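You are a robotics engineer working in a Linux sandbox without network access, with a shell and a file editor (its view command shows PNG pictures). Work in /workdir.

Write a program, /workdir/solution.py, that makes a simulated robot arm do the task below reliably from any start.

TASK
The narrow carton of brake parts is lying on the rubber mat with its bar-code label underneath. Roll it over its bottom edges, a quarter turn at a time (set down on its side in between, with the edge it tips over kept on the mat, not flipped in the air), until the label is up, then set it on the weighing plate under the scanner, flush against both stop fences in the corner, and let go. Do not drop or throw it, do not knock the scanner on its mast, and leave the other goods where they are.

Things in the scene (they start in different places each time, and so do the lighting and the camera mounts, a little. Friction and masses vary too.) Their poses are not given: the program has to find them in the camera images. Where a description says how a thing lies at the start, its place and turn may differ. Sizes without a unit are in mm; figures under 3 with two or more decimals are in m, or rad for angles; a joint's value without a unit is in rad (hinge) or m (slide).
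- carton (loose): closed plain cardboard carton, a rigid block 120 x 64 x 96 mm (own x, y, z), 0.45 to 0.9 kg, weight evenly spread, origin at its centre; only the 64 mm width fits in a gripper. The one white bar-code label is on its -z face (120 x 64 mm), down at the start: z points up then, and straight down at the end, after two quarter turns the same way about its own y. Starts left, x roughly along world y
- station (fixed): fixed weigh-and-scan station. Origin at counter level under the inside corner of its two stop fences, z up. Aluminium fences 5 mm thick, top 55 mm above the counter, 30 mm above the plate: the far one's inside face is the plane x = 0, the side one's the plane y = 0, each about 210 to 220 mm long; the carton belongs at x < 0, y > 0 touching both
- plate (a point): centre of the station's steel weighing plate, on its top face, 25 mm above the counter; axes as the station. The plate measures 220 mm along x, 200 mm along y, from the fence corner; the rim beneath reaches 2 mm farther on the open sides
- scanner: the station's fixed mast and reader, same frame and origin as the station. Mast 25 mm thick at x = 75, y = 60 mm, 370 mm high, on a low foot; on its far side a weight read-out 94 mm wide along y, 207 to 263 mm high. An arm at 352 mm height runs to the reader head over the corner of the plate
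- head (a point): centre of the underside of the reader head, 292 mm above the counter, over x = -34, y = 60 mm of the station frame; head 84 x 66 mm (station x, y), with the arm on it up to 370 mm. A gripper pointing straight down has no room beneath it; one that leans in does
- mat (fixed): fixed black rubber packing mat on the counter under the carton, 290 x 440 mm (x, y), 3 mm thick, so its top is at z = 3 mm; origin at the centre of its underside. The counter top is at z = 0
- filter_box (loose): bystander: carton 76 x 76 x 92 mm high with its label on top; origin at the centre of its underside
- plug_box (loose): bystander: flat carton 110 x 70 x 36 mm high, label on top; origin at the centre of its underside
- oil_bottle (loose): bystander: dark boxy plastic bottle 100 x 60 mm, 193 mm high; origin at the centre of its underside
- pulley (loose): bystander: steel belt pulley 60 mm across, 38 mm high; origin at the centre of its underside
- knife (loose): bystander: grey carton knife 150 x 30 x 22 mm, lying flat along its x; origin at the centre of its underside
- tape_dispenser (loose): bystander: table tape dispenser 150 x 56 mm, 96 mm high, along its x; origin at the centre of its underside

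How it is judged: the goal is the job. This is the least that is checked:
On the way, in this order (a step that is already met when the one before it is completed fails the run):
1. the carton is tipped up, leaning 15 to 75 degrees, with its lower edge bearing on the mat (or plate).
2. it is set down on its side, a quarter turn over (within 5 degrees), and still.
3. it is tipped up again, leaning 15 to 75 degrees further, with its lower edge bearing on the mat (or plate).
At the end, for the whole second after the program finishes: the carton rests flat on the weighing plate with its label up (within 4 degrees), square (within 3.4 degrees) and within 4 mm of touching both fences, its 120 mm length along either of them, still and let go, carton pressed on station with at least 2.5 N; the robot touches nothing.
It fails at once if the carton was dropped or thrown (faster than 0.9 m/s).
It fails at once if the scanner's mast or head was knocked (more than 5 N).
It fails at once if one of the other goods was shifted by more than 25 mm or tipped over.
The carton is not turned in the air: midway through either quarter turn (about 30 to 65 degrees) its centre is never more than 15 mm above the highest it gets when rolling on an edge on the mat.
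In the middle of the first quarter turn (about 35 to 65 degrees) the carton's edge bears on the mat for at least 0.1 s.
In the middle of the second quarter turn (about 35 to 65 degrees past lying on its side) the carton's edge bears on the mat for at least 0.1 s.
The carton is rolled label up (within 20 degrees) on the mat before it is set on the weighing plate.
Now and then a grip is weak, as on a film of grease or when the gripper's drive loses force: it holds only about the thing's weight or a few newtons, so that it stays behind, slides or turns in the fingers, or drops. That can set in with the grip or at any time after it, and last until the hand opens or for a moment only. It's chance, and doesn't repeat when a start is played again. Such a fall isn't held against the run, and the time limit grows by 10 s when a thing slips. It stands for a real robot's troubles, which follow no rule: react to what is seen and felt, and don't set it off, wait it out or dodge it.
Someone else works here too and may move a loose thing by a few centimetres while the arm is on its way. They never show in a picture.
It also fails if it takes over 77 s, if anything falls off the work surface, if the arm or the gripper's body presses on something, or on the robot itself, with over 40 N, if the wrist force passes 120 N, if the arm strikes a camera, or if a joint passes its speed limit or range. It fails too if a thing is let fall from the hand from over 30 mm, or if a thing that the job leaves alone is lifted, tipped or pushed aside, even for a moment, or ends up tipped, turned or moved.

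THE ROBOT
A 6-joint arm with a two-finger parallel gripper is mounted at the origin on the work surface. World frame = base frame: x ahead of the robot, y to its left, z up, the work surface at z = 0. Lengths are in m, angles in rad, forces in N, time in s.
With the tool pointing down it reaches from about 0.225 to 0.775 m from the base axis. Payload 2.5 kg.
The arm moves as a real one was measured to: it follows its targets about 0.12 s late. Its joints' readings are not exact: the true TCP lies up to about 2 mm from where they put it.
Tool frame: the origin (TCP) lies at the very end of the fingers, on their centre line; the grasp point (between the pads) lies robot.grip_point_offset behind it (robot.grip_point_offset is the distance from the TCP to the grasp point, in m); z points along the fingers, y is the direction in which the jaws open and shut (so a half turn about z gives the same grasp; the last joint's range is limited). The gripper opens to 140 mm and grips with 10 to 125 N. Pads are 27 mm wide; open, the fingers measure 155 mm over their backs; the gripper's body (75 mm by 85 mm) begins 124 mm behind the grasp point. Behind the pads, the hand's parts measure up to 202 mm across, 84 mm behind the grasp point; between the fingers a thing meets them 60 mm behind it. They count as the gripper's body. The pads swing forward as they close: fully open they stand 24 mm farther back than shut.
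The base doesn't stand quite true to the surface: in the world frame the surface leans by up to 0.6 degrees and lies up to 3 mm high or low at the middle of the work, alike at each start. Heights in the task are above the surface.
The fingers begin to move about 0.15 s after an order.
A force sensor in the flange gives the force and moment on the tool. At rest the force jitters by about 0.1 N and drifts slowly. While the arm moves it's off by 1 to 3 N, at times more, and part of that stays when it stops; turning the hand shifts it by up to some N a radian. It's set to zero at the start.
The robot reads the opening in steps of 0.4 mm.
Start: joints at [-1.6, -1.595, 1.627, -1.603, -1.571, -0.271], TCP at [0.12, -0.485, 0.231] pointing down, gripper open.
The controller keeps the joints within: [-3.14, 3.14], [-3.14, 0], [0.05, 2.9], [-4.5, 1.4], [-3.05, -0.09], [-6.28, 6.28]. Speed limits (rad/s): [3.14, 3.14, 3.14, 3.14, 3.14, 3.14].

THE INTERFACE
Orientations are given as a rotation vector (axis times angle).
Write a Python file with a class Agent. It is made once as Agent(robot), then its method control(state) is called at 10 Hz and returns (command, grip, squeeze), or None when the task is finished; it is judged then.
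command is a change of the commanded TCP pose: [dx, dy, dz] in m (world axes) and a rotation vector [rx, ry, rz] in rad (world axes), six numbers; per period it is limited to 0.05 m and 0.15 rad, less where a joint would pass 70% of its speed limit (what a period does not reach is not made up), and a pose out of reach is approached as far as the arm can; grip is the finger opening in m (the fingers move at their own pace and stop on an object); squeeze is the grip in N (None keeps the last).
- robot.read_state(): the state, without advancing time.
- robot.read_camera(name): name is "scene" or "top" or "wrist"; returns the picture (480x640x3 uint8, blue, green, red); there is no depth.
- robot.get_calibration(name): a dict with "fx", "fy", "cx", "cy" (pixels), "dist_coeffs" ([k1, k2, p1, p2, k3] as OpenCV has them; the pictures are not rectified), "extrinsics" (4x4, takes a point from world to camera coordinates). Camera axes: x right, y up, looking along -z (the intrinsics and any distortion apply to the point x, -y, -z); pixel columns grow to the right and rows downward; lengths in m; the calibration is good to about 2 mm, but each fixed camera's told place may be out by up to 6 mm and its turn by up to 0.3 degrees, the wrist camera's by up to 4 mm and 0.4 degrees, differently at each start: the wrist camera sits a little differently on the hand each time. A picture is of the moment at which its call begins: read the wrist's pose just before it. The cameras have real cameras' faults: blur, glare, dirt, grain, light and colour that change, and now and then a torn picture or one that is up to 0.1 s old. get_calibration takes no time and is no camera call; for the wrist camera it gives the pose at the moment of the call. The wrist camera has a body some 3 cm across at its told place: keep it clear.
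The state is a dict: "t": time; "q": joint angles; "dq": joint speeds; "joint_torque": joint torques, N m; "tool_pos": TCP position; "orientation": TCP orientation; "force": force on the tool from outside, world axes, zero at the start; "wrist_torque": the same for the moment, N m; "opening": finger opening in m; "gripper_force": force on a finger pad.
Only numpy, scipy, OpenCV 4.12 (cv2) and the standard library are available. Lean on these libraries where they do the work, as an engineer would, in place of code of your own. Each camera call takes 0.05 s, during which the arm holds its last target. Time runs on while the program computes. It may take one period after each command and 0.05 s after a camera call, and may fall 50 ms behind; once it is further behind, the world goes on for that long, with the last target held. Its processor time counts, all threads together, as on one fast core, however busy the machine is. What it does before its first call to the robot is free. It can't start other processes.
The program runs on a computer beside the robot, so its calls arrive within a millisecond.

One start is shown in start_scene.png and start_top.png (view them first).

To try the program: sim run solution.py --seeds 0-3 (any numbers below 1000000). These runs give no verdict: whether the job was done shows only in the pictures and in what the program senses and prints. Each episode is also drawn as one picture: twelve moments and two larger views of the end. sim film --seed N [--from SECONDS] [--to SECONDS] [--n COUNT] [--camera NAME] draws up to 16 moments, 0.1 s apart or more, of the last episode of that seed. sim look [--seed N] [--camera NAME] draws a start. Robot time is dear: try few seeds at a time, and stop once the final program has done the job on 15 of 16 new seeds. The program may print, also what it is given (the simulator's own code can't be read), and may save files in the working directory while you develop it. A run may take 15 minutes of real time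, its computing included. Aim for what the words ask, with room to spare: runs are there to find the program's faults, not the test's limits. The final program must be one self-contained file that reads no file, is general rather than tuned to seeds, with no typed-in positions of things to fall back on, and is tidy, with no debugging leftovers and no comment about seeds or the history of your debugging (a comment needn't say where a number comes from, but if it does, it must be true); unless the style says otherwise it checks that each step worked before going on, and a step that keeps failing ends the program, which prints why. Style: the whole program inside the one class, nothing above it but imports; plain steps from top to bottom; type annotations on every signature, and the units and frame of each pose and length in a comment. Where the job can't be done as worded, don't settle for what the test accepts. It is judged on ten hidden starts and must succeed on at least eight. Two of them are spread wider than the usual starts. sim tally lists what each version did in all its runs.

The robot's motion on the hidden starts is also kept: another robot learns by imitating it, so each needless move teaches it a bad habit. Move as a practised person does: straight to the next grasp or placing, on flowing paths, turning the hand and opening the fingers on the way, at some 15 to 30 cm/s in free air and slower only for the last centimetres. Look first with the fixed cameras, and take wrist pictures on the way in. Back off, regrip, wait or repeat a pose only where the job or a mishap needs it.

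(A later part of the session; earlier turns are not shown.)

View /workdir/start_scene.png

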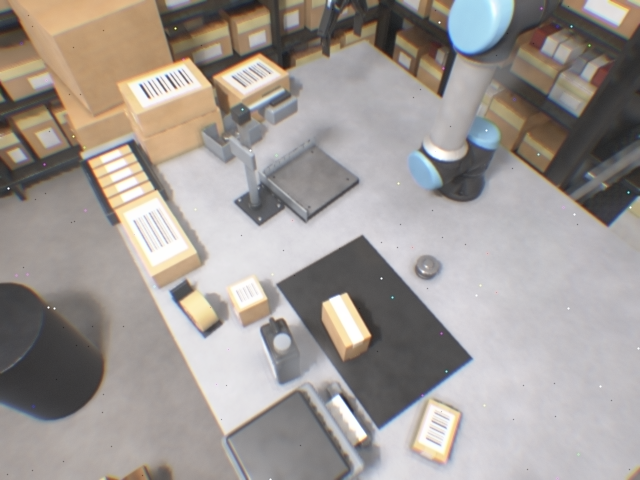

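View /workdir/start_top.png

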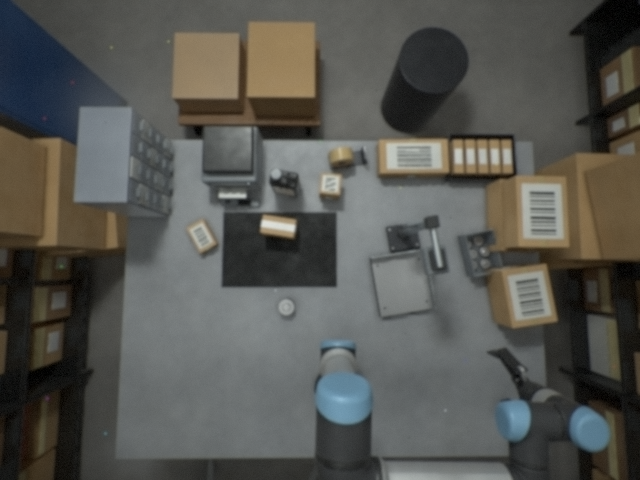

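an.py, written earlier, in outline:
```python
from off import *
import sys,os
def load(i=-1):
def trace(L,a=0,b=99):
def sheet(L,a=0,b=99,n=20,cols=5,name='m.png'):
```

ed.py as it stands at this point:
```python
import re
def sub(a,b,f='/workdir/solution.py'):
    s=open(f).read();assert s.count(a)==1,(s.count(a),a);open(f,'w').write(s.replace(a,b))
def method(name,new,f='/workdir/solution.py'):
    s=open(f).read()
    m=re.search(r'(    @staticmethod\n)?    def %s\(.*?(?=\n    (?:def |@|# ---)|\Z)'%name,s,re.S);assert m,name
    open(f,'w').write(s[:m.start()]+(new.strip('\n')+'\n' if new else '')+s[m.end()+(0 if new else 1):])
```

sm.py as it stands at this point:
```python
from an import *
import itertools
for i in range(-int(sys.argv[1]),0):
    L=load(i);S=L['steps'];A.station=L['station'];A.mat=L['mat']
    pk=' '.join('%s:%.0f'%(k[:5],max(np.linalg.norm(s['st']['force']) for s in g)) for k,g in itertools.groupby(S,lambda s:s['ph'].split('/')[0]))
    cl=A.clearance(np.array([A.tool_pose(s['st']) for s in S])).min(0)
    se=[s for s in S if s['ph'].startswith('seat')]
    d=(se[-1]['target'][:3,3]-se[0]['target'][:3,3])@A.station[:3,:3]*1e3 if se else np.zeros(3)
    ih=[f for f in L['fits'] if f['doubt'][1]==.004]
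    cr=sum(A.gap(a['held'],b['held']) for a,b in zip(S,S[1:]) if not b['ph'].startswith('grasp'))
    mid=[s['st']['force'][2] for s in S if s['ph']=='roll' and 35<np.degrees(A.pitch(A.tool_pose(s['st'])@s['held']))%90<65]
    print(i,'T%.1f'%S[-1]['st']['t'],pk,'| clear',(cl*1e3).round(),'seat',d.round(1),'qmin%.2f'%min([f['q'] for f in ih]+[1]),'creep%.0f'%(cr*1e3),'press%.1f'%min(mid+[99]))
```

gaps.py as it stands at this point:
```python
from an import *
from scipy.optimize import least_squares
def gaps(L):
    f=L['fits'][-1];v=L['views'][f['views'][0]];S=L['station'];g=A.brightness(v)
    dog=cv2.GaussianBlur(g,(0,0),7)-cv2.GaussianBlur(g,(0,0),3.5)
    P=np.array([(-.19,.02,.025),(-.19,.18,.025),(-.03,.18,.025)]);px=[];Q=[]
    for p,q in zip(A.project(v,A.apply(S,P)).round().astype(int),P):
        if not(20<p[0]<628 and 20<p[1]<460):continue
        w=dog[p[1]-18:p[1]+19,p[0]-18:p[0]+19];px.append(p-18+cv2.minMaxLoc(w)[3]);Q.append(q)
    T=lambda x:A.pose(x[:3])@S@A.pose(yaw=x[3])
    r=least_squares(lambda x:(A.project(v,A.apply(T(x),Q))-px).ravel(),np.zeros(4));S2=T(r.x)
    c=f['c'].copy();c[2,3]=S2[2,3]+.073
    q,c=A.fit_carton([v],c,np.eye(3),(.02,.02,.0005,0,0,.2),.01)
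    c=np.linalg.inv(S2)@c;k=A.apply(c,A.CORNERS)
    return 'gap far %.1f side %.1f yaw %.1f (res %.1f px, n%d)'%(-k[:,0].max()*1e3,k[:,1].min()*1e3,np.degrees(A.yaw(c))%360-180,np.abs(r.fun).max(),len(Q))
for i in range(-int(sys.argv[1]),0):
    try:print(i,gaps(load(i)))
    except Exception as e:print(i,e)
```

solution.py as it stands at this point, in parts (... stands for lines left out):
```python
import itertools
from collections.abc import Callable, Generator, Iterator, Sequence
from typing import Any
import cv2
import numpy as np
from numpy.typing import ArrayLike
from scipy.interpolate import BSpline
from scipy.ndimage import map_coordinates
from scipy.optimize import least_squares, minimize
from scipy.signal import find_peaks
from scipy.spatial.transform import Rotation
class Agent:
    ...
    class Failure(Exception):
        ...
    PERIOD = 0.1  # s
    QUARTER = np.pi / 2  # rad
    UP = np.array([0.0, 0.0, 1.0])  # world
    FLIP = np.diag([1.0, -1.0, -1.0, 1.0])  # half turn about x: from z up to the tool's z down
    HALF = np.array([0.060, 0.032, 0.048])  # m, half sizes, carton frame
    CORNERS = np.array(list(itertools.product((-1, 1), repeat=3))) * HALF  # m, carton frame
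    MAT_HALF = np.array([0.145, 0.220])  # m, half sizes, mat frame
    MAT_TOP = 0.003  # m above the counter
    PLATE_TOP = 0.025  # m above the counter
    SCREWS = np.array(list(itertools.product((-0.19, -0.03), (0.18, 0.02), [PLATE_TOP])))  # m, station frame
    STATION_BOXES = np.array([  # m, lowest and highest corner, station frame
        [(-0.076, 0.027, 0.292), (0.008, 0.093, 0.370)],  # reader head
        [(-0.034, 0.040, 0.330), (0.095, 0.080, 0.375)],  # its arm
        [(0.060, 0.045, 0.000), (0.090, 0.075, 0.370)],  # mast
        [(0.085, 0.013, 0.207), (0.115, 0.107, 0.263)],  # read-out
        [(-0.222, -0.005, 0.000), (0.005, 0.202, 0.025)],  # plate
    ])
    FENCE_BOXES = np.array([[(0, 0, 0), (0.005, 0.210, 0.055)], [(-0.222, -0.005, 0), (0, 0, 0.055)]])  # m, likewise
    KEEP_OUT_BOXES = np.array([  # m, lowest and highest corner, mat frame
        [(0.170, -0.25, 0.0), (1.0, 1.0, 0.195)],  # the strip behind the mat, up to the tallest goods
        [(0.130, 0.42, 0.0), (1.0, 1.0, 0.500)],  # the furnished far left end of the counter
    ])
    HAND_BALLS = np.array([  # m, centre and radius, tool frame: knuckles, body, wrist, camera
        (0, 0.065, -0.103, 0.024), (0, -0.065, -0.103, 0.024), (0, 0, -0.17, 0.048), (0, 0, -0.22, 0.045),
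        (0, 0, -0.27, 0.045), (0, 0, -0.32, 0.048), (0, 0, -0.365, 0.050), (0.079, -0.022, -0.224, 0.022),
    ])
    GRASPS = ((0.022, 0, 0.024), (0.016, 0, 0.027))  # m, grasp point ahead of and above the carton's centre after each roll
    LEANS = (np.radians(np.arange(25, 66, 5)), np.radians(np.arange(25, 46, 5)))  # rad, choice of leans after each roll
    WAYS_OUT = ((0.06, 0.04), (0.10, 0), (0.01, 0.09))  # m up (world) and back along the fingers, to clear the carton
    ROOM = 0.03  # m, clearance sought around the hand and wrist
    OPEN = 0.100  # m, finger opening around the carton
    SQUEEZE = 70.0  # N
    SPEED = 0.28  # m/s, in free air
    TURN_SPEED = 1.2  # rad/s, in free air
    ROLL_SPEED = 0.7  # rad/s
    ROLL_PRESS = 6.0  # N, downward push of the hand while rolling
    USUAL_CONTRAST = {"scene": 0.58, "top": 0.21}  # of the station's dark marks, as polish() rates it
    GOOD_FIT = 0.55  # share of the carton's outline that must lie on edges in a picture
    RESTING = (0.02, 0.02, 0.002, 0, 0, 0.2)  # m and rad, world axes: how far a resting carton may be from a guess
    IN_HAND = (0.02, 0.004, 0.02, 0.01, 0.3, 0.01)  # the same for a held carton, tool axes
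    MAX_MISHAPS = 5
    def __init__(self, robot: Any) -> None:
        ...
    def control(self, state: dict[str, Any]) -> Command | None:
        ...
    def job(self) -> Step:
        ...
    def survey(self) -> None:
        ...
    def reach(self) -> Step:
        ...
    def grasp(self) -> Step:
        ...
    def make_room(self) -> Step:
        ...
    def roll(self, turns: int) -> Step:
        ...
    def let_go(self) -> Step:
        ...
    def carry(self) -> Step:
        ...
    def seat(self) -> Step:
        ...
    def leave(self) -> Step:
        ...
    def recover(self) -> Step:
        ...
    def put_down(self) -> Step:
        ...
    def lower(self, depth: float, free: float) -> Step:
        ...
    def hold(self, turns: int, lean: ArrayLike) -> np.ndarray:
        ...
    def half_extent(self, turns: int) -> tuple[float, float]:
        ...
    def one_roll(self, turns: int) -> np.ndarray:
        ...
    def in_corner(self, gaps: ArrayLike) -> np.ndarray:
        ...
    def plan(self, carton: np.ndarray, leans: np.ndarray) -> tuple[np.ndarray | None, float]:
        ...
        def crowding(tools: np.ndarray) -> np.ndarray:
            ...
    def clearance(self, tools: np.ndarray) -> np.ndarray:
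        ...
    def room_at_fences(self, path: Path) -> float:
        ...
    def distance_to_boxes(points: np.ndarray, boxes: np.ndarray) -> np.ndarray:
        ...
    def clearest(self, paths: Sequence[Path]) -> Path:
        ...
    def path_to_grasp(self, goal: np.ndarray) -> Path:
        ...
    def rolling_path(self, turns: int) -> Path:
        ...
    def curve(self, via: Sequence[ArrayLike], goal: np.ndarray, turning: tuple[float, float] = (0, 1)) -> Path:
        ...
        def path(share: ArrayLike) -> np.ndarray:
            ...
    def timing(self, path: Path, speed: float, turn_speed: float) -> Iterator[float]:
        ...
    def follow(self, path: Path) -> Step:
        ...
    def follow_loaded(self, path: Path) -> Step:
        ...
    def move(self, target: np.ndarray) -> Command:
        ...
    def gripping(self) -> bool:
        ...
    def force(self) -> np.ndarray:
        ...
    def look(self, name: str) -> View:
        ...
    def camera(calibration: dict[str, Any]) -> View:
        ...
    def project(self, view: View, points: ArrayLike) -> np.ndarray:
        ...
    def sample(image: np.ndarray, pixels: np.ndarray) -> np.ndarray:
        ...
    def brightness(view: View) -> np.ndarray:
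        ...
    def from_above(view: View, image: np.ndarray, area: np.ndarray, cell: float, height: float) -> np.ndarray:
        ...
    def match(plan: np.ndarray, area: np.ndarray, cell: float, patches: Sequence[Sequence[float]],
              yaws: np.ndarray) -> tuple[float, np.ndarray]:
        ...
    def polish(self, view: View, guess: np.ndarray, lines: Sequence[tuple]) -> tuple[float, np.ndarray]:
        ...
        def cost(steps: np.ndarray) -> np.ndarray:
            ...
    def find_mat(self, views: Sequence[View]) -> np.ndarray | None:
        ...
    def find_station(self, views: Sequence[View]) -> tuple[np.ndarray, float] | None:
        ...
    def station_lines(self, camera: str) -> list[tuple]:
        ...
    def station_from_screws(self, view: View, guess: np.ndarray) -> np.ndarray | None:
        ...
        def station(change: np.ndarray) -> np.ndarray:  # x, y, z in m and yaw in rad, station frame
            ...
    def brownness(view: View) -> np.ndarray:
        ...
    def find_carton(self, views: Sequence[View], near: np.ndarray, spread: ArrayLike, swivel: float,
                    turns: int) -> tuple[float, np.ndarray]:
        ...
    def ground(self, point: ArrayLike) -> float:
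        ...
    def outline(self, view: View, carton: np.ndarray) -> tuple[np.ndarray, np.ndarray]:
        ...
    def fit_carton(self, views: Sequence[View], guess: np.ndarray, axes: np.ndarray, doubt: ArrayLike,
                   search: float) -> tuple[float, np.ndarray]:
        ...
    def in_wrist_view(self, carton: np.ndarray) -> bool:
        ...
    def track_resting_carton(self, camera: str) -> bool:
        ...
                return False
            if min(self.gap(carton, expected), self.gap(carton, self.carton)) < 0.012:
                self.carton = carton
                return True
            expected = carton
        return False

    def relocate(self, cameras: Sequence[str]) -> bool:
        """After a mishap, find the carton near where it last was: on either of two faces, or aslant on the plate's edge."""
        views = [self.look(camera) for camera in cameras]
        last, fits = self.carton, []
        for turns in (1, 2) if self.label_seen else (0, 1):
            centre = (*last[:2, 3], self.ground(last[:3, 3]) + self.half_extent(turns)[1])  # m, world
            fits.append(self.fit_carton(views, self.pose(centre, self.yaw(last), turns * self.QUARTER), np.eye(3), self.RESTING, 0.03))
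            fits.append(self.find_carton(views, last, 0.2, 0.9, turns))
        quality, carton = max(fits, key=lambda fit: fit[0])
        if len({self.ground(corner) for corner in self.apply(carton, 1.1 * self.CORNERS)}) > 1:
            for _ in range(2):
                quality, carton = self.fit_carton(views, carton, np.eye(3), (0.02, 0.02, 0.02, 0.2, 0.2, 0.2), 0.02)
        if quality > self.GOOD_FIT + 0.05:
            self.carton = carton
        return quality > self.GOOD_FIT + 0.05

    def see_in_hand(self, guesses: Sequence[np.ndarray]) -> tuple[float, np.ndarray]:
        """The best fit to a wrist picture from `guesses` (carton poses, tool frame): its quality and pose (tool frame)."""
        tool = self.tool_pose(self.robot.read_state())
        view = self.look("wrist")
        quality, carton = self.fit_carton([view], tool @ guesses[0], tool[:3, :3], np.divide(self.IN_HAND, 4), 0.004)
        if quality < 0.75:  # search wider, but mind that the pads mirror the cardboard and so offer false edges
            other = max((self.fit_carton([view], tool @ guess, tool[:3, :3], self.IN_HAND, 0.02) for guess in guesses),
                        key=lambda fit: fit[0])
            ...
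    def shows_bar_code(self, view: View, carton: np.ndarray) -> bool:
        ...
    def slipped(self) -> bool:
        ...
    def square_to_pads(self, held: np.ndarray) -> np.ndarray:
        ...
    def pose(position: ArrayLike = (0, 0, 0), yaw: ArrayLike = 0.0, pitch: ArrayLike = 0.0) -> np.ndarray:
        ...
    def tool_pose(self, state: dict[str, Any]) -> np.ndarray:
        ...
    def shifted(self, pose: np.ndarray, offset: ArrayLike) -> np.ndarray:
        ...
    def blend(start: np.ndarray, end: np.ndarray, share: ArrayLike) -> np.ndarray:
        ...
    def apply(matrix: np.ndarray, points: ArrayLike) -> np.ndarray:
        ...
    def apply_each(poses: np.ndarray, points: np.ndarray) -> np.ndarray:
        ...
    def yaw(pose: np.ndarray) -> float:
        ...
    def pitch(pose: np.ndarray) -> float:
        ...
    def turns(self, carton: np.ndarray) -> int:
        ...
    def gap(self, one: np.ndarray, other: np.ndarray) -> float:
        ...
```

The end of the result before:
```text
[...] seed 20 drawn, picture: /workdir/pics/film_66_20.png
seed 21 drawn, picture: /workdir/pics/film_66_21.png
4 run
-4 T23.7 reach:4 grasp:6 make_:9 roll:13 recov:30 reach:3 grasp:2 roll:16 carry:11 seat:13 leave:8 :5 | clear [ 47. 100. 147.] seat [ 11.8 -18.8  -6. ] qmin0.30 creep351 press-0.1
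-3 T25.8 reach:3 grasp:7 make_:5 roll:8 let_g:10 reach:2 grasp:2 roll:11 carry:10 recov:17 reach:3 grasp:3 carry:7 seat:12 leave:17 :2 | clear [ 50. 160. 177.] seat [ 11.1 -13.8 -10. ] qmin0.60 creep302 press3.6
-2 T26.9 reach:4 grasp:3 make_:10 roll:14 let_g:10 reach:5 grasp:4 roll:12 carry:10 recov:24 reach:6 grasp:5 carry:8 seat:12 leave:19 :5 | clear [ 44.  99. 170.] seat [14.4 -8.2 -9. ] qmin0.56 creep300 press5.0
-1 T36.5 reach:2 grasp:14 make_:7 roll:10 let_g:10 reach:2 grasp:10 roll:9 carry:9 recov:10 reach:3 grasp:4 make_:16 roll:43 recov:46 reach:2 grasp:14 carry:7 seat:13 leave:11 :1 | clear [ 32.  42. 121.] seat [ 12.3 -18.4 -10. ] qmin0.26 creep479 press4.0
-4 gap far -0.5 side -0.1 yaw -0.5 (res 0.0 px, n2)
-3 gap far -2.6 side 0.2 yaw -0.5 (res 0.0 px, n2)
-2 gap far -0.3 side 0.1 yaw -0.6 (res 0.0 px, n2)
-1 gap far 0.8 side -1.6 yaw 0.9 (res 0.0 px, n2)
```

```bash
cd /workdir; python3 - <<'E'
from an import *
L=load(220906637);fits(L,17,26.4);sheet(L,17,26.4,15,name='a.png')
L=load(220863302);trace(L,3.7,6.1);fits(L,3.5,6);sheet(L,3.9,6,5,name='b.png')
cv2.imwrite('m.png',np.vstack([cv2.imread(c+'.png') for c in 'ab']))
E
sim film --seed 19 --from 16.5 --to 28 --n 16
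```

View /workdir/m.png

```text
17.23 n1 q0.30 [448.4  -9.9  91.1] [-154.9  179.5] hand [-5.2 -0.9 13.9] -24.4
17.23 n1 q0.82 [452.7  -7.   64.5] [-154.8  171. ] hand [ 0.9 -0.1 40.4] -32.9
17.23 n1 q0.35 [444.7 -20.   91.6] [-158.   178.7] hand [-2.6 -0.6 12.5] -25.3
17.23 n1 q0.71 [455.3 -14.3  66.3] [-158.   176.7] hand [-3.3  0.7 40.5] -27.2
17.23 n1 q0.40 [446.3 -25.8  92. ] [-160.2  179.2] hand [-5.1 -0.5 13.5] -24.8
17.23 n1 q0.64 [456.8 -21.5  69.2] [-160.3  179. ] hand [-6.2 -0.1 38.8] -25.0
17.58 n1 q0.38 [447.2 -30.2  94.2] [-161.9  181.4] hand [-7.9  0.1 12.2] -22.6
17.58 n1 q0.64 [458.7 -27.   71.7] [-161.9  180.7] hand [-9.6 -0.5 37.6] -23.3
17.58 n1 q0.63 [458.7 -27.   71.1] [-162.1  181.9] hand [-9.4 -0.4 38.1] -22.1
17.58 n1 q0.65 [458.8 -27.2  72.3] [-161.7  179.3] hand [-9.9 -0.7 37.1] -24.7
17.58 n1 q0.61 [452.2 -29.6  88.2] [-161.8  234.9] hand [-10.   -0.9  19.7] 30.9
17.58 n1 q0.61 [454.1 -29.8  72.7] [-161.9  145.2] hand [-5.3 -1.7 34.5] -58.8
17.58 n1 q0.65 [458.9 -26.9  71.2] [-162.   180.9] hand [-9.6 -0.4 38.2] -23.0
17.58 n1 q0.64 [458.8 -26.9  70.5] [-162.2  182.6] hand [-9.3 -0.4 38.8] -21.4
17.58 n1 q0.48 [443.2 -34.3  63.6] [-161.9  149.5] hand [ 9.2 -2.5 38.2] -54.5
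17.58 n1 q0.64 [451.7 -29.7  80.6] [-161.8  224.9] hand [-6.5 -0.9 26.4] 21.0
17.58 n1 q0.48 [447.4 -32.3  67.1] [-161.8  154.3] hand [ 3.5 -2.  36.8] -49.7
17.58 n1 q0.26 [452.9 206.1  49.7] [-92.1  98.6] hand [-61.9 222.9  85. ] -89.6
17.58 n1 q0.33 [454.4  99.4  54. ] [-90.3 181. ] hand [-34.7 121.   68.2] -6.8
17.88 n1 q0.76 [455.9 -21.9  63.9] [-160.9   90. ] hand [-5.5  4.7 44.2] 246.0
17.88 n1 q0.76 [455.7 -21.9  64. ] [-160.7   90. ] hand [-5.3  4.8 44. ] 246.1
17.88 n1 q0.77 [455.7 -21.9  64. ] [-160.8   90. ] hand [-5.3  4.8 44. ] 246.1
17.88 n1 q0.42 [466.2 -16.2  51.2] [-159.5  180. ] hand [-10.9   6.9  60.5] -23.9
17.88 n1 q0.51 [465.9 -15.3  51.1] [-158.5  180. ] hand [-10.8   7.8  60.5] -23.9
17.88 n1 q0.51 [465.9 -15.3  51.1] [-158.5  180. ] hand [-10.8   7.8  60.5] -23.9
17.88 n1 q0.80 [451.7 -21.6  67.2] [-159.5   92.7] hand [-3.2  6.3 39.6] 248.8
17.88 n1 q0.81 [451.4 -21.7  67.3] [-159.4   93.1] hand [-3.   6.3 39.3] 249.1
18.43 n1 q0.49 [450.1  -7.9  66.3] [-147.1   93.1] hand [-10.2  17.8  33.5] 263.8
18.43 n1 q0.51 [443.2 -16.1  62.7] [-145.2   90. ] hand [-0.6 12.2 35.6] 260.8
18.43 n1 q0.50 [443.5 -16.   62.6] [-145.6   90. ] hand [-0.8 12.2 35.7] 260.8
18.78 n1 q0.62 [447.6 -16.2  67.5] [-156.1   93.1] hand [-4.5  8.9 21.5] -76.2
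19.13 n1 q0.58 [456.4 -12.9  66.9] [-147.6   93.1] hand [-7.5  2.3  9.9] -58.1
19.13 n1 q0.46 [469.   -2.1  63. ] [-144.7   90. ] hand [-23.3   7.3   5.6] -61.4
19.13 n1 q0.46 [469.   -2.1  63. ] [-144.7   90. ] hand [-23.3   7.3   5.6] -61.4
19.13 n1 q0.45 [457.4 -12.8  67.1] [-152.2   93.1] hand [-6.9  1.1  8.2] -55.4
19.13 n1 q0.37 [445.6 -18.4  63. ] [-147.7   90. ] hand [ 2.   0.5 18.5] -58.8
19.13 n1 q0.44 [452.7 -13.2  63. ] [-146.6   90. ] hand [-5.2  2.6 14. ] -58.9
19.53 n1 q0.65 [459.8  -8.   69.2] [-156.5   93.1] hand [-3.6  2.8  1.3] -47.2
19.53 n1 q0.76 [459.1  -8.9  70.4] [-156.3   93.1] hand [-1.4  2.2  0.7] -46.3
20.13 n1 q0.44 [454.2 -10.5  69.8] [-156.3   90.3] hand [11.3  0.2 15.6] -47.8
20.13 n1 q0.46 [446.6 -13.2  61.8] [-156.3   90.2] hand [12.   0.6 27. ] -47.9
20.13 n1 q0.46 [454.2 -10.8  69.9] [-156.3   90.3] hand [11.3  0.  15.8] -47.8
20.13 n1 q0.43 [446.1 -13.4  61.7] [-156.3   90.2] hand [12.   0.7 27.5] -47.9
20.63 n1 q0.48 [456.2  -1.2  92.6] [-148.2   92. ] hand [ 9.   0.1 16. ] -45.8
20.63 n1 q0.42 [448.4  -5.2  84.3] [-148.2   85.1] hand [ 9.9  0.6 28. ] -52.7
21.08 n1 q0.46 [455.6  72.6 122.9] [-132.4   91.6] hand [ 9.5  0.1 15. ] -45.6
21.08 n1 q0.45 [448.9  65.3 114.2] [-132.4   85.6] hand [10.8  0.1 28.1] -51.5
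21.53 n1 q0.43 [453.5 160.  126.4] [-122.1   91.2] hand [ 9.2  0.  15.1] -45.5
21.53 n1 q0.45 [448.9 151.9 118.4] [-122.2   84.5] hand [10.4 -0.4 27.3] -52.2
21.98 n1 q0.49 [451.8 246.7 116.9] [-111.1   90.8] hand [ 9.2 -0.1 15.7] -45.4
21.98 n1 q0.45 [450.2 240.3 112.1] [-111.1   82.5] hand [10.6 -0.9 23.8] -53.6
22.43 n1 q0.46 [452.4 307.7  85.2] [-96.3  89.9] hand [ 9.4 -0.1 15.1] -45.4
22.43 n1 q0.40 [452.5 300.3  79.4] [-96.3  81.7] hand [10.6 -1.  24.3] -53.7
22.68 n1 q0.45 [454.  313.7  71.4] [-91.3  89.3] hand [ 9.4  0.  14.8] -45.7
22.68 n1 q0.42 [454.6 305.4  65.8] [-91.3  80.9] hand [11.3 -0.8 24.6] -54.1
22.83 n1 q0.48 [455.9 312.8  67.8] [-90.2  89.3] hand [10.1 -0.3 16.3] -45.7
22.83 n1 q0.55 [457.4 304.5  63.8] [-90.2  79.9] hand [13.2 -1.8 25.1] -55.1
23.28 n1 q0.54 [454.  306.9  68.6] [-90.   94.7] hand [10.9 -0.4 16.7] -45.5
23.28 n1 q0.49 [452.9 294.   56.1] [-90.1  89.8] hand [12.9  0.7 34.5] -50.4
23.73 n1 q0.60 [453.9 289.1  74. ] [-90.1 109.9] hand [11.  -0.3 16.5] -45.4
23.73 n1 q0.51 [452.9 279.8  59. ] [-90.1 105.2] hand [13.1  0.6 34.1] -50.1
24.18 n1 q0.60 [455.1 268.9  76.6] [-90.  126.7] hand [12.9 -0.4 17.7] -44.9
24.18 n1 q0.50 [454.1 265.7  64.1] [-90.  122.6] hand [14.2  0.6 30.6] -49.0
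24.63 n1 q0.57 [456.5 256.2  81. ] [-90.  137.4] hand [13.4 -0.  16.9] -44.3
24.63 n1 q0.65 [455.8 256.1  74.4] [-90.2 141.5] hand [13.8  0.8 23.5] -40.2
24.63 n1 q0.56 [456.1 255.5  67.6] [-90.1 133.3] hand [14.6  0.6 30.3] -48.4
24.63 n1 q0.48 [457.8 255.   74.8] [-90.1 129.5] hand [14.9 -1.2 23.1] -52.1
24.63 n1 q0.46 [456.2 286.2  80.5] [-90.  180.7] hand [-16.5   0.3  18.3] -1.0
24.63 n1 q0.82 [456.2 278.8  65.2] [-90.1 123.9] hand [-8.7  0.5 33.3] -57.8
24.63 n1 q0.58 [455.6 255.6  65.3] [-90.1 134.3] hand [14.5  1.1 32.5] -47.4
24.63 n1 q0.57 [455.6 255.7  63.3] [-90.2 135.6] hand [14.5  1.  34.6] -46.1
24.63 n1 q0.54 [455.8 255.5  68.2] [-90.  132.5] hand [14.5  0.8 29.7] -49.2
24.63 n1 q0.46 [456.2 286.3  76.6] [-90.  180.8] hand [-16.5   0.4  22.2] -0.9
24.63 n1 q0.85 [456.2 279.   64.7] [-90.1 123.9] hand [-8.9  0.5 33.9] -57.7
24.63 n1 q0.47 [457.  306.7  79.9] [-90.1 102.2] hand [-37.   -0.4  19.5] -79.5
24.63 n1 q0.48 [455.  223.4  56.5] [-89.9 197.1] hand [46.9  1.7 40.5] 15.4
26.28 n1 q0.55 [452.5 310.9  63. ] [-94.3  90. ] hand [ 7.3  2.7 24. ] -58.2
26.28 n1 q0.26 [462.8 322.8  62.8] [-26.  90.] hand [-2.9 -7.7 17.9] -74.5
26.28 n1 q0.60 [456.7 323.9  62.7] [-90.9  90. ] hand [-3.9 -1.5 17.4] -58.1
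26.28 n1 q0.79 [452.  299.6  50.9] [-93.2 180. ] hand [10.5  3.2 40.2] 31.9
26.28 n1 q0.17 [470.1 319.9  51. ] [-46.1 180. ] hand [ -6.7 -14.9  29.5] 24.3
26.28 n1 q0.41 [453.7 344.8  51.1] [-93.8 180. ] hand [-27.8   1.5  16.1] 31.9
3.72 reach              [360.2  87.7 221.8] [-22.9 -56.3   1.1] lean-19 F [ 0.  -0.7 -0.5] o100.0 g0 c0
3.82 reach              [371.  113.5 221.3] [-22.9 -56.4   1.2] lean-22 F [-0.2 -2.4 -0.5] o100.0 g0 c0
3.92 reach              [381.9 139.3 220. ] [-23.  -56.3   2.2] lean-24 F [-1.1 -2.  -0.3] o100.0 g0 c0
4.02 reach              [394.1 165.1 216.8] [-24.3 -56.4   4.8] lean-26 F [-0.5 -1.3  0.4] o100.0 g0 c25
4.17 reach              [405.9 190.4 211.5] [-23.2 -50.9   8.3] lean-29 F [-0.5 -2.4 -0.5] o100.0 g0 c0
4.27 reach              [417.5 214.7 203.4] [-24.3 -53.3  14. ] lean-31 F [ 0.2 -2.1 -1.2] o100.0 g0 c0
4.37 reach              [431.  236.6 192.2] [-26.2 -50.6  20.1] lean-34 F [-0.3 -1.9 -0.5] o100.0 g0 c126
4.57 reach              [444.6 258.2 180.5] [-25.4 -41.1  21.4] lean-37 F [-0.9 -2.5  0.5] o100.0 g0 c0
4.67 reach              [455.2 278.  168. ] [-25.1 -43.5  25.8] lean-37 F [ 0.1 -2.4  0.5] o100.0 g0 c75
4.82 reach              [467.2 297.6 154.2] [-22.5 -39.1  26. ] lean-38 F [-0.3 -3.8  0.2] o100.0 g0 c1
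4.92 reach              [479.7 314.9 137. ] [-25.1 -39.1  32.8] lean-38 F [ 0.9 -2.4  1.1] o100.0 g0 c0
5.02 reach              [485.2 314.5 115. ] [-18.9 -20.1  41.2] lean-40 F [ 0.2 -2.8  0.5] o100.0 g0 c87
5.17 reach              [487.7 309.1  96. ] [-8.4  3.3 39.6] lean-42 F [-0.1 -1.3  2.5] o100.0 g0 c1
5.27 reach              [489.7 304.8  81.1] [-5.6  8.7 36.5] lean-44 F [ 0.6 -1.6 -0.9] o100.0 g0 c0
5.37 reach              [491.4 301.7  70.2] [-4.3  8.1 28.8] lean-45 F [ 0.1 -1.6 -0.4] o100.0 g0 c90
5.52 reach              [492.4 299.7  63.2] [-2.8  5.1 18. ] lean-45 F [ 0.3 -1.6 -0. ] o100.0 g0 c0
5.62 reach              [492.9 298.8  60. ] [-1.8  3.5 12. ] lean-45 F [ 0.5 -2.4 -0.7] o100.0 g0 c0
5.72 reach              [493.1 298.5  59.7] [-1.   1.7  5.1] lean-45 F [ 0.9 -2.7 -0.5] o100.0 g0 c100
5.87 reach              [493.2 298.3  59.8] [-0.4  0.6  0.6] lean-45 F [ 0.  -1.6 -0.3] o100.0 g0 c0
5.97 grasp              [493.2 298.3  59.8] [-0.2  0.3  0.1] lean-45 F [-0.1 -2.1 -0. ] o100.0 g0 c0
6.07 grasp              [493.2 298.3  59.8] [-0.1  0.1 -0. ] lean-45 F [ 0.1 -2.4  0.1] o100.0 g0 c0
4.02 n1 q0.96 [472.8 274.7  51. ] [-63.6   0. ] hand [-180.6 -153.7  104.8] 206.2
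4.37 n1 q0.39 [467.9 274.1  51.2] [-63.2   0. ] hand [-137.1  -90.3  103.7] 214.0
4.37 n1 q0.98 [503.2 291.5  51. ] [-63.4   0. ] hand [-139.2 -129.7  103.3] 214.0
4.37 n1 q0.98 [503.2 291.5  51. ] [-63.4   0. ] hand [-139.2 -129.7  103.3] 214.0
4.37 n1 q0.98 [503.6 291.4  50.9] [-63.4   0. ] hand [-131.4 -120.5  102.7] 215.3
4.67 n1 q0.62 [497.9 288.9  50.8] [-62.3   0. ] hand [-104.5  -82.2  101.6] 217.2
5.02 n1 q0.83 [497.6 289.1  50.8] [-62.4   0. ] hand [-53.2 -24.8  93.1] 219.6
5.37 n1 q0.94 [497.8 289.2  51. ] [-62.9   0. ] hand [-17.2  -0.   50.4] 224.7
5.72 n1 q0.80 [498.1 288.7  51.1] [-62.9   0. ] hand [-0.6 -0.1 18.9] 225.0
picture: /workdir/pics/part_0_19.png
```

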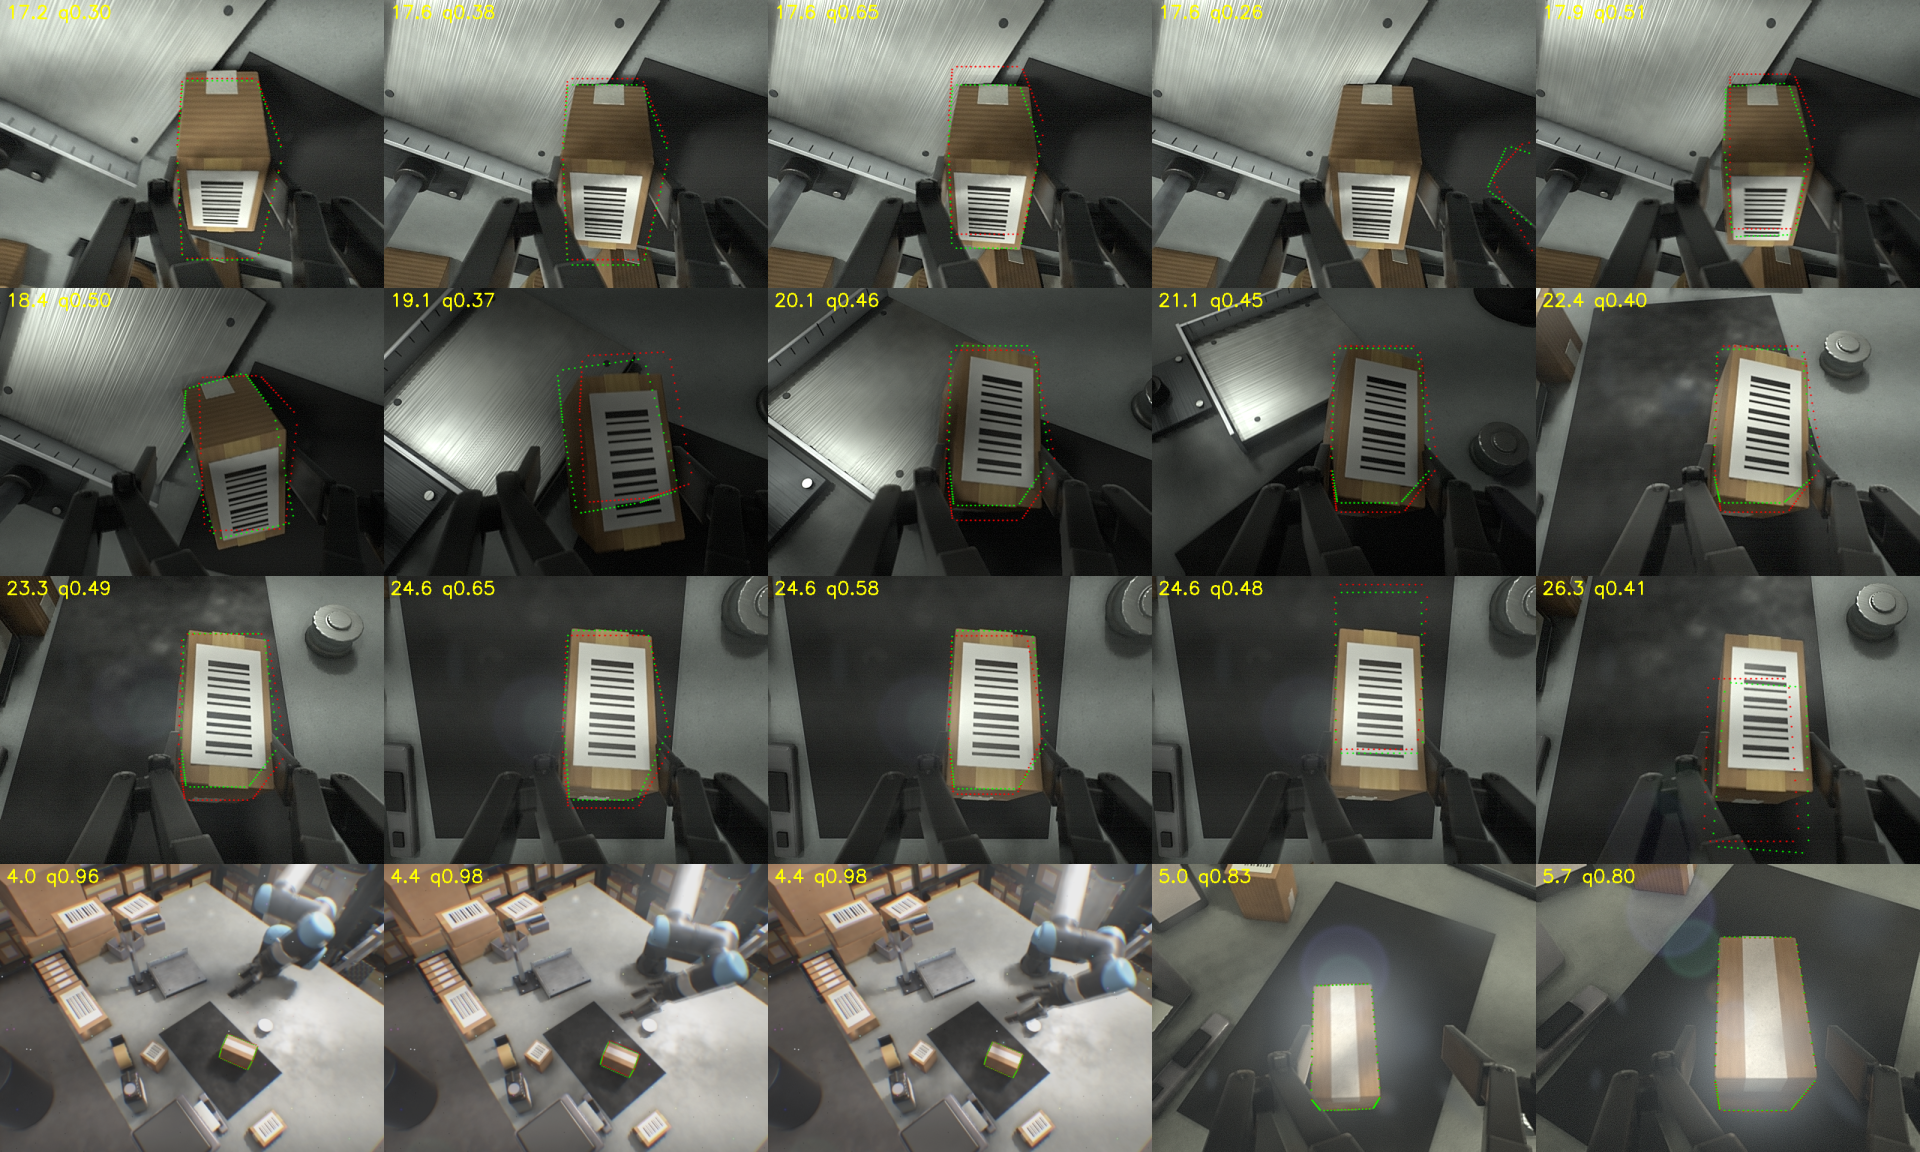

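```bash
cd /workdir; python3 - <<'E'
from ed import *
method('relocate','''
    def relocate(self, cameras: Sequence[str]) -> bool:
        """After a mishap, find the carton near where it last was: on either of two faces, or aslant on the plate's edge."""
        views = [self.look(camera) for camera in cameras]
        last, found = self.carton, []  # pose, world
        for turns in (1, 2) if self.label_seen else (0, 1):
            centre = (*last[:2, 3], self.ground(last[:3, 3]) + self.half_extent(turns)[1])  # m, world
            unmoved = self.fit_carton(views, self.pose(centre, self.yaw(last), turns * self.QUARTER), np.eye(3), self.RESTING, 0.03)
            for quality, carton in (unmoved, self.find_carton(views, last, 0.2, 0.9, turns)):
                if len({self.ground(corner) for corner in self.apply(carton, 1.4 * self.CORNERS)}) > 1:
                    aslant = self.fit_carton(views, self.shifted(carton, 0.01 * self.UP), np.eye(3), self.ASLANT, 0.02)
                    aslant = self.fit_carton(views, aslant[1], np.eye(3), self.ASLANT, 0.015)
                    quality, carton = aslant if aslant[0] > quality + 0.04 else (quality, carton)
                if quality > self.GOOD_FIT + 0.05 and self.turns(carton) == turns:
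                    found.append((quality + 0.3 * self.shows_bar_code(views[-1], carton), carton))
        if found:
            self.carton = max(found, key=lambda fit: fit[0])[1]
        return bool(found)
''')
sub("    IN_HAND =","    ASLANT = (0.02, 0.02, 0.02, 0.2, 0.2, 0.2)  # the same for one on the plate's edge\n    IN_HAND =")
E
cat > t6.py <<'E'
from an import *
import itertools
for i in range(-12,0):
    L=load(i);S=L['steps'];A.station=L['station'];A.mat=L['mat']
    for a,b in zip(S,S[1:]):
        if a['ph'].startswith('recover') and b['ph']=='reach':
            f=[f for f in L['fits'] if f['t']==b['st']['t']][0];vs=[L['views'][j] for j in f['views']]
            A.carton=f['guess'];A.label_seen=A.turns(f['guess'])==1;A.look=lambda n:[v for v in vs if v['name']==n][0]
            t=time.process_time();ok=A.relocate([v['name'] for v in vs]);c=A.carton
            print(i,round(f['t'],1),len(vs),ok,c[:3,3],np.degrees([A.yaw(c),A.pitch(c),np.arcsin(c[2,1])]).round(1),round(time.process_time()-t,2))
E
python3 t6.py; . ./inj.sh;  inj "[('carry',1,-.285,9,.0652)]*2+[('carry',1,-.3,.4,.072)]*2" 19,22,23,24 | grep -v drawn; python3 sm.py 4;python3 gaps.py 4
```

```text
-11 13.9 1 True [0.448 0.059 0.052] [-102.8  180.     0. ] 0.15
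-10 17.3 2 True [ 0.484 -0.033  0.051] [-153.2  180.     0. ] 0.31
-9 8.4 1 True [0.537 0.273 0.053] [-89.6   0.    0. ] 0.12
-7 14.3 1 True [0.552 0.217 0.063] [-89.5  90.    0. ] 0.08
-6 9.9 1 True [0.534 0.313 0.052] [-90.   0.   0.] 0.1
-6 24.0 2 True [ 0.462 -0.033  0.05 ] [-170.5  180.    -0. ] 0.27
-5 21.6 1 True [ 0.484 -0.279  0.071] [-179.3  180.    -0. ] 0.27
-5 26.9 1 True [ 0.483 -0.279  0.07 ] [-179.3  180.     0. ] 0.24
-4 11.0 1 True [0.499 0.184 0.065] [-89.7  90.   -0. ] 0.14
-3 18.5 2 True [ 0.498 -0.234  0.072] [177.6 180.    0. ] 0.41
-2 19.0 2 True [ 0.414 -0.145  0.072] [-157.2  180.     0. ] 0.36
-1 17.9 1 True [ 0.459 -0.02   0.071] [-160.5  173.9   -1.5] 0.19
-1 26.3 1 True [0.452 0.3   0.051] [-93.2 180.    0. ] 0.12
seed 19: ran (26.72 s, 1.02 s of it while the program computed)
  peaks (forces smoothed over 0.04 s; joint_speed as a share of its limit): {'wrist_N': 12.02, 'joint_speed': 0.45}
  printed:
    scenario ('carry', 1, -0.285, 9, 0.0652)
    inject at 17.3
    Mishap at 17.6 s: the carton slipped while carried
    Done at 25.4 s: the carton is label up in the corner.
    /workdir/data/run_221162524.pkl reach@0.0 grasp@5.0 make_room@5.5 roll@6.7 let_go@9.8 reach@10.1 grasp@12.5 roll@12.9 carry@16.1 recover@17.6 reach@18.9 grasp@19.9 carry@20.3 seat@22.2 leave@24.3 @25.4
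seed 22: ran (24.5 s, 1.1 s of it while the program computed)
  peaks (forces smoothed over 0.04 s; joint_speed as a share of its limit): {'wrist_N': 9.67, 'joint_speed': 0.5}
  printed:
    scenario ('carry', 1, -0.3, 0.4, 0.072)
    inject at 16.8
    Mishap at 17.1 s: the carton slipped while carried
    Mishap at 21.4 s: the carton is not where it should be
    Stopped at 22.6 s: the carton is lost, or lies so that its width cannot be gripped
    /workdir/data/run_221154353.pkl reach@0.0 grasp@5.0 make_room@5.4 roll@6.6 let_go@9.7 reach@9.9 grasp@12.2 roll@12.6 carry@15.7 recover@17.1 reach@18.5 recover@21.4 @22.6
seed 23: ran (27.72 s, 0.62 s of it while the program computed)
  peaks (forces smoothed over 0.04 s; joint_speed as a share of its limit): {'wrist_N': 18.95, 'joint_speed': 0.39}; upsets: ['carton was moved 27 mm at 3.0 s']
  printed:
    scenario ('carry', 1, -0.3, 0.4, 0.072)
    inject at 16.7
    Mishap at 17.0 s: the carton slipped while carried
    Done at 26.4 s: the carton is label up in the corner.
    /workdir/data/run_221159572.pkl reach@0.0 grasp@5.0 make_room@5.4 roll@6.2 let_go@9.3 reach@9.5 grasp@11.9 roll@12.3 carry@15.5 recover@17.0 reach@18.3 grasp@19.9 carry@20.3 seat@22.3 leave@25.3 @26.4
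seed 24: ran (32.17 s, 1.17 s of it while the program computed)
  peaks (forces smoothed over 0.04 s; joint_speed as a share of its limit): {'wrist_N': 30.48, 'joint_speed': 0.38}; upsets: ['carton was moved 35 mm at 4.0 s']
  printed:
    scenario ('carry', 1, -0.285, 9, 0.0652)
    inject at 16.9
    Mishap at 22.8 s: nothing was felt under the carton
    Done at 30.8 s: the carton is label up in the corner.
    /workdir/data/run_221162457.pkl reach@0.0 grasp@5.8 roll@6.2 let_go@9.3 reach@9.6 grasp@11.8 roll@12.2 carry@15.4 seat@18.7 recover@22.8 reach@23.2 grasp@25.0 carry@25.4 seat@26.2 leave@29.8 @30.8
4 run
-4 T22.6 reach:4 grasp:3 make_:6 roll:9 let_g:8 reach:2 grasp:2 roll:10 carry:10 recov:15 reach:3 recov:2 :2 | clear [ 74.  37. 125.] seat [0. 0. 0.] qmin0.71 creep287 press3.6
-3 T26.4 reach:3 grasp:4 make_:9 roll:18 let_g:13 reach:2 grasp:2 roll:18 carry:12 recov:6 reach:6 grasp:16 carry:15 seat:13 leave:8 :6 | clear [ 48.  33. 126.] seat [ 15.7 -13.5  -3. ] qmin0.55 creep307 press8.7
-2 T30.8 reach:3 grasp:23 roll:8 let_g:9 reach:2 grasp:21 roll:10 carry:19 seat:15 recov:8 reach:3 grasp:52 carry:29 seat:11 leave:13 :2 | clear [52. 41. 63.] seat [ 12.9 -18.  -14.6] qmin0.00 creep306 press0.7
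-1 T25.4 reach:3 grasp:12 make_:7 roll:10 let_g:11 reach:2 grasp:9 roll:9 carry:7 recov:11 reach:2 grasp:7 carry:7 seat:11 leave:5 :1 | clear [ 49. 140. 154.] seat [  7.3 -11.9  -3. ] qmin0.09 creep368 press4.5
-4 gap far 80.2 side 315.9 yaw 44.8 (res 16.3 px, n3)
-3 gap far -0.9 side -1.1 yaw 0.2 (res 0.0 px, n2)
-2 gap far -0.9 side -1.1 yaw -0.9 (res 0.0 px, n2)
-1 gap far 2.1 side 2.6 yaw -1.1 (res 0.1 px, n3)
```

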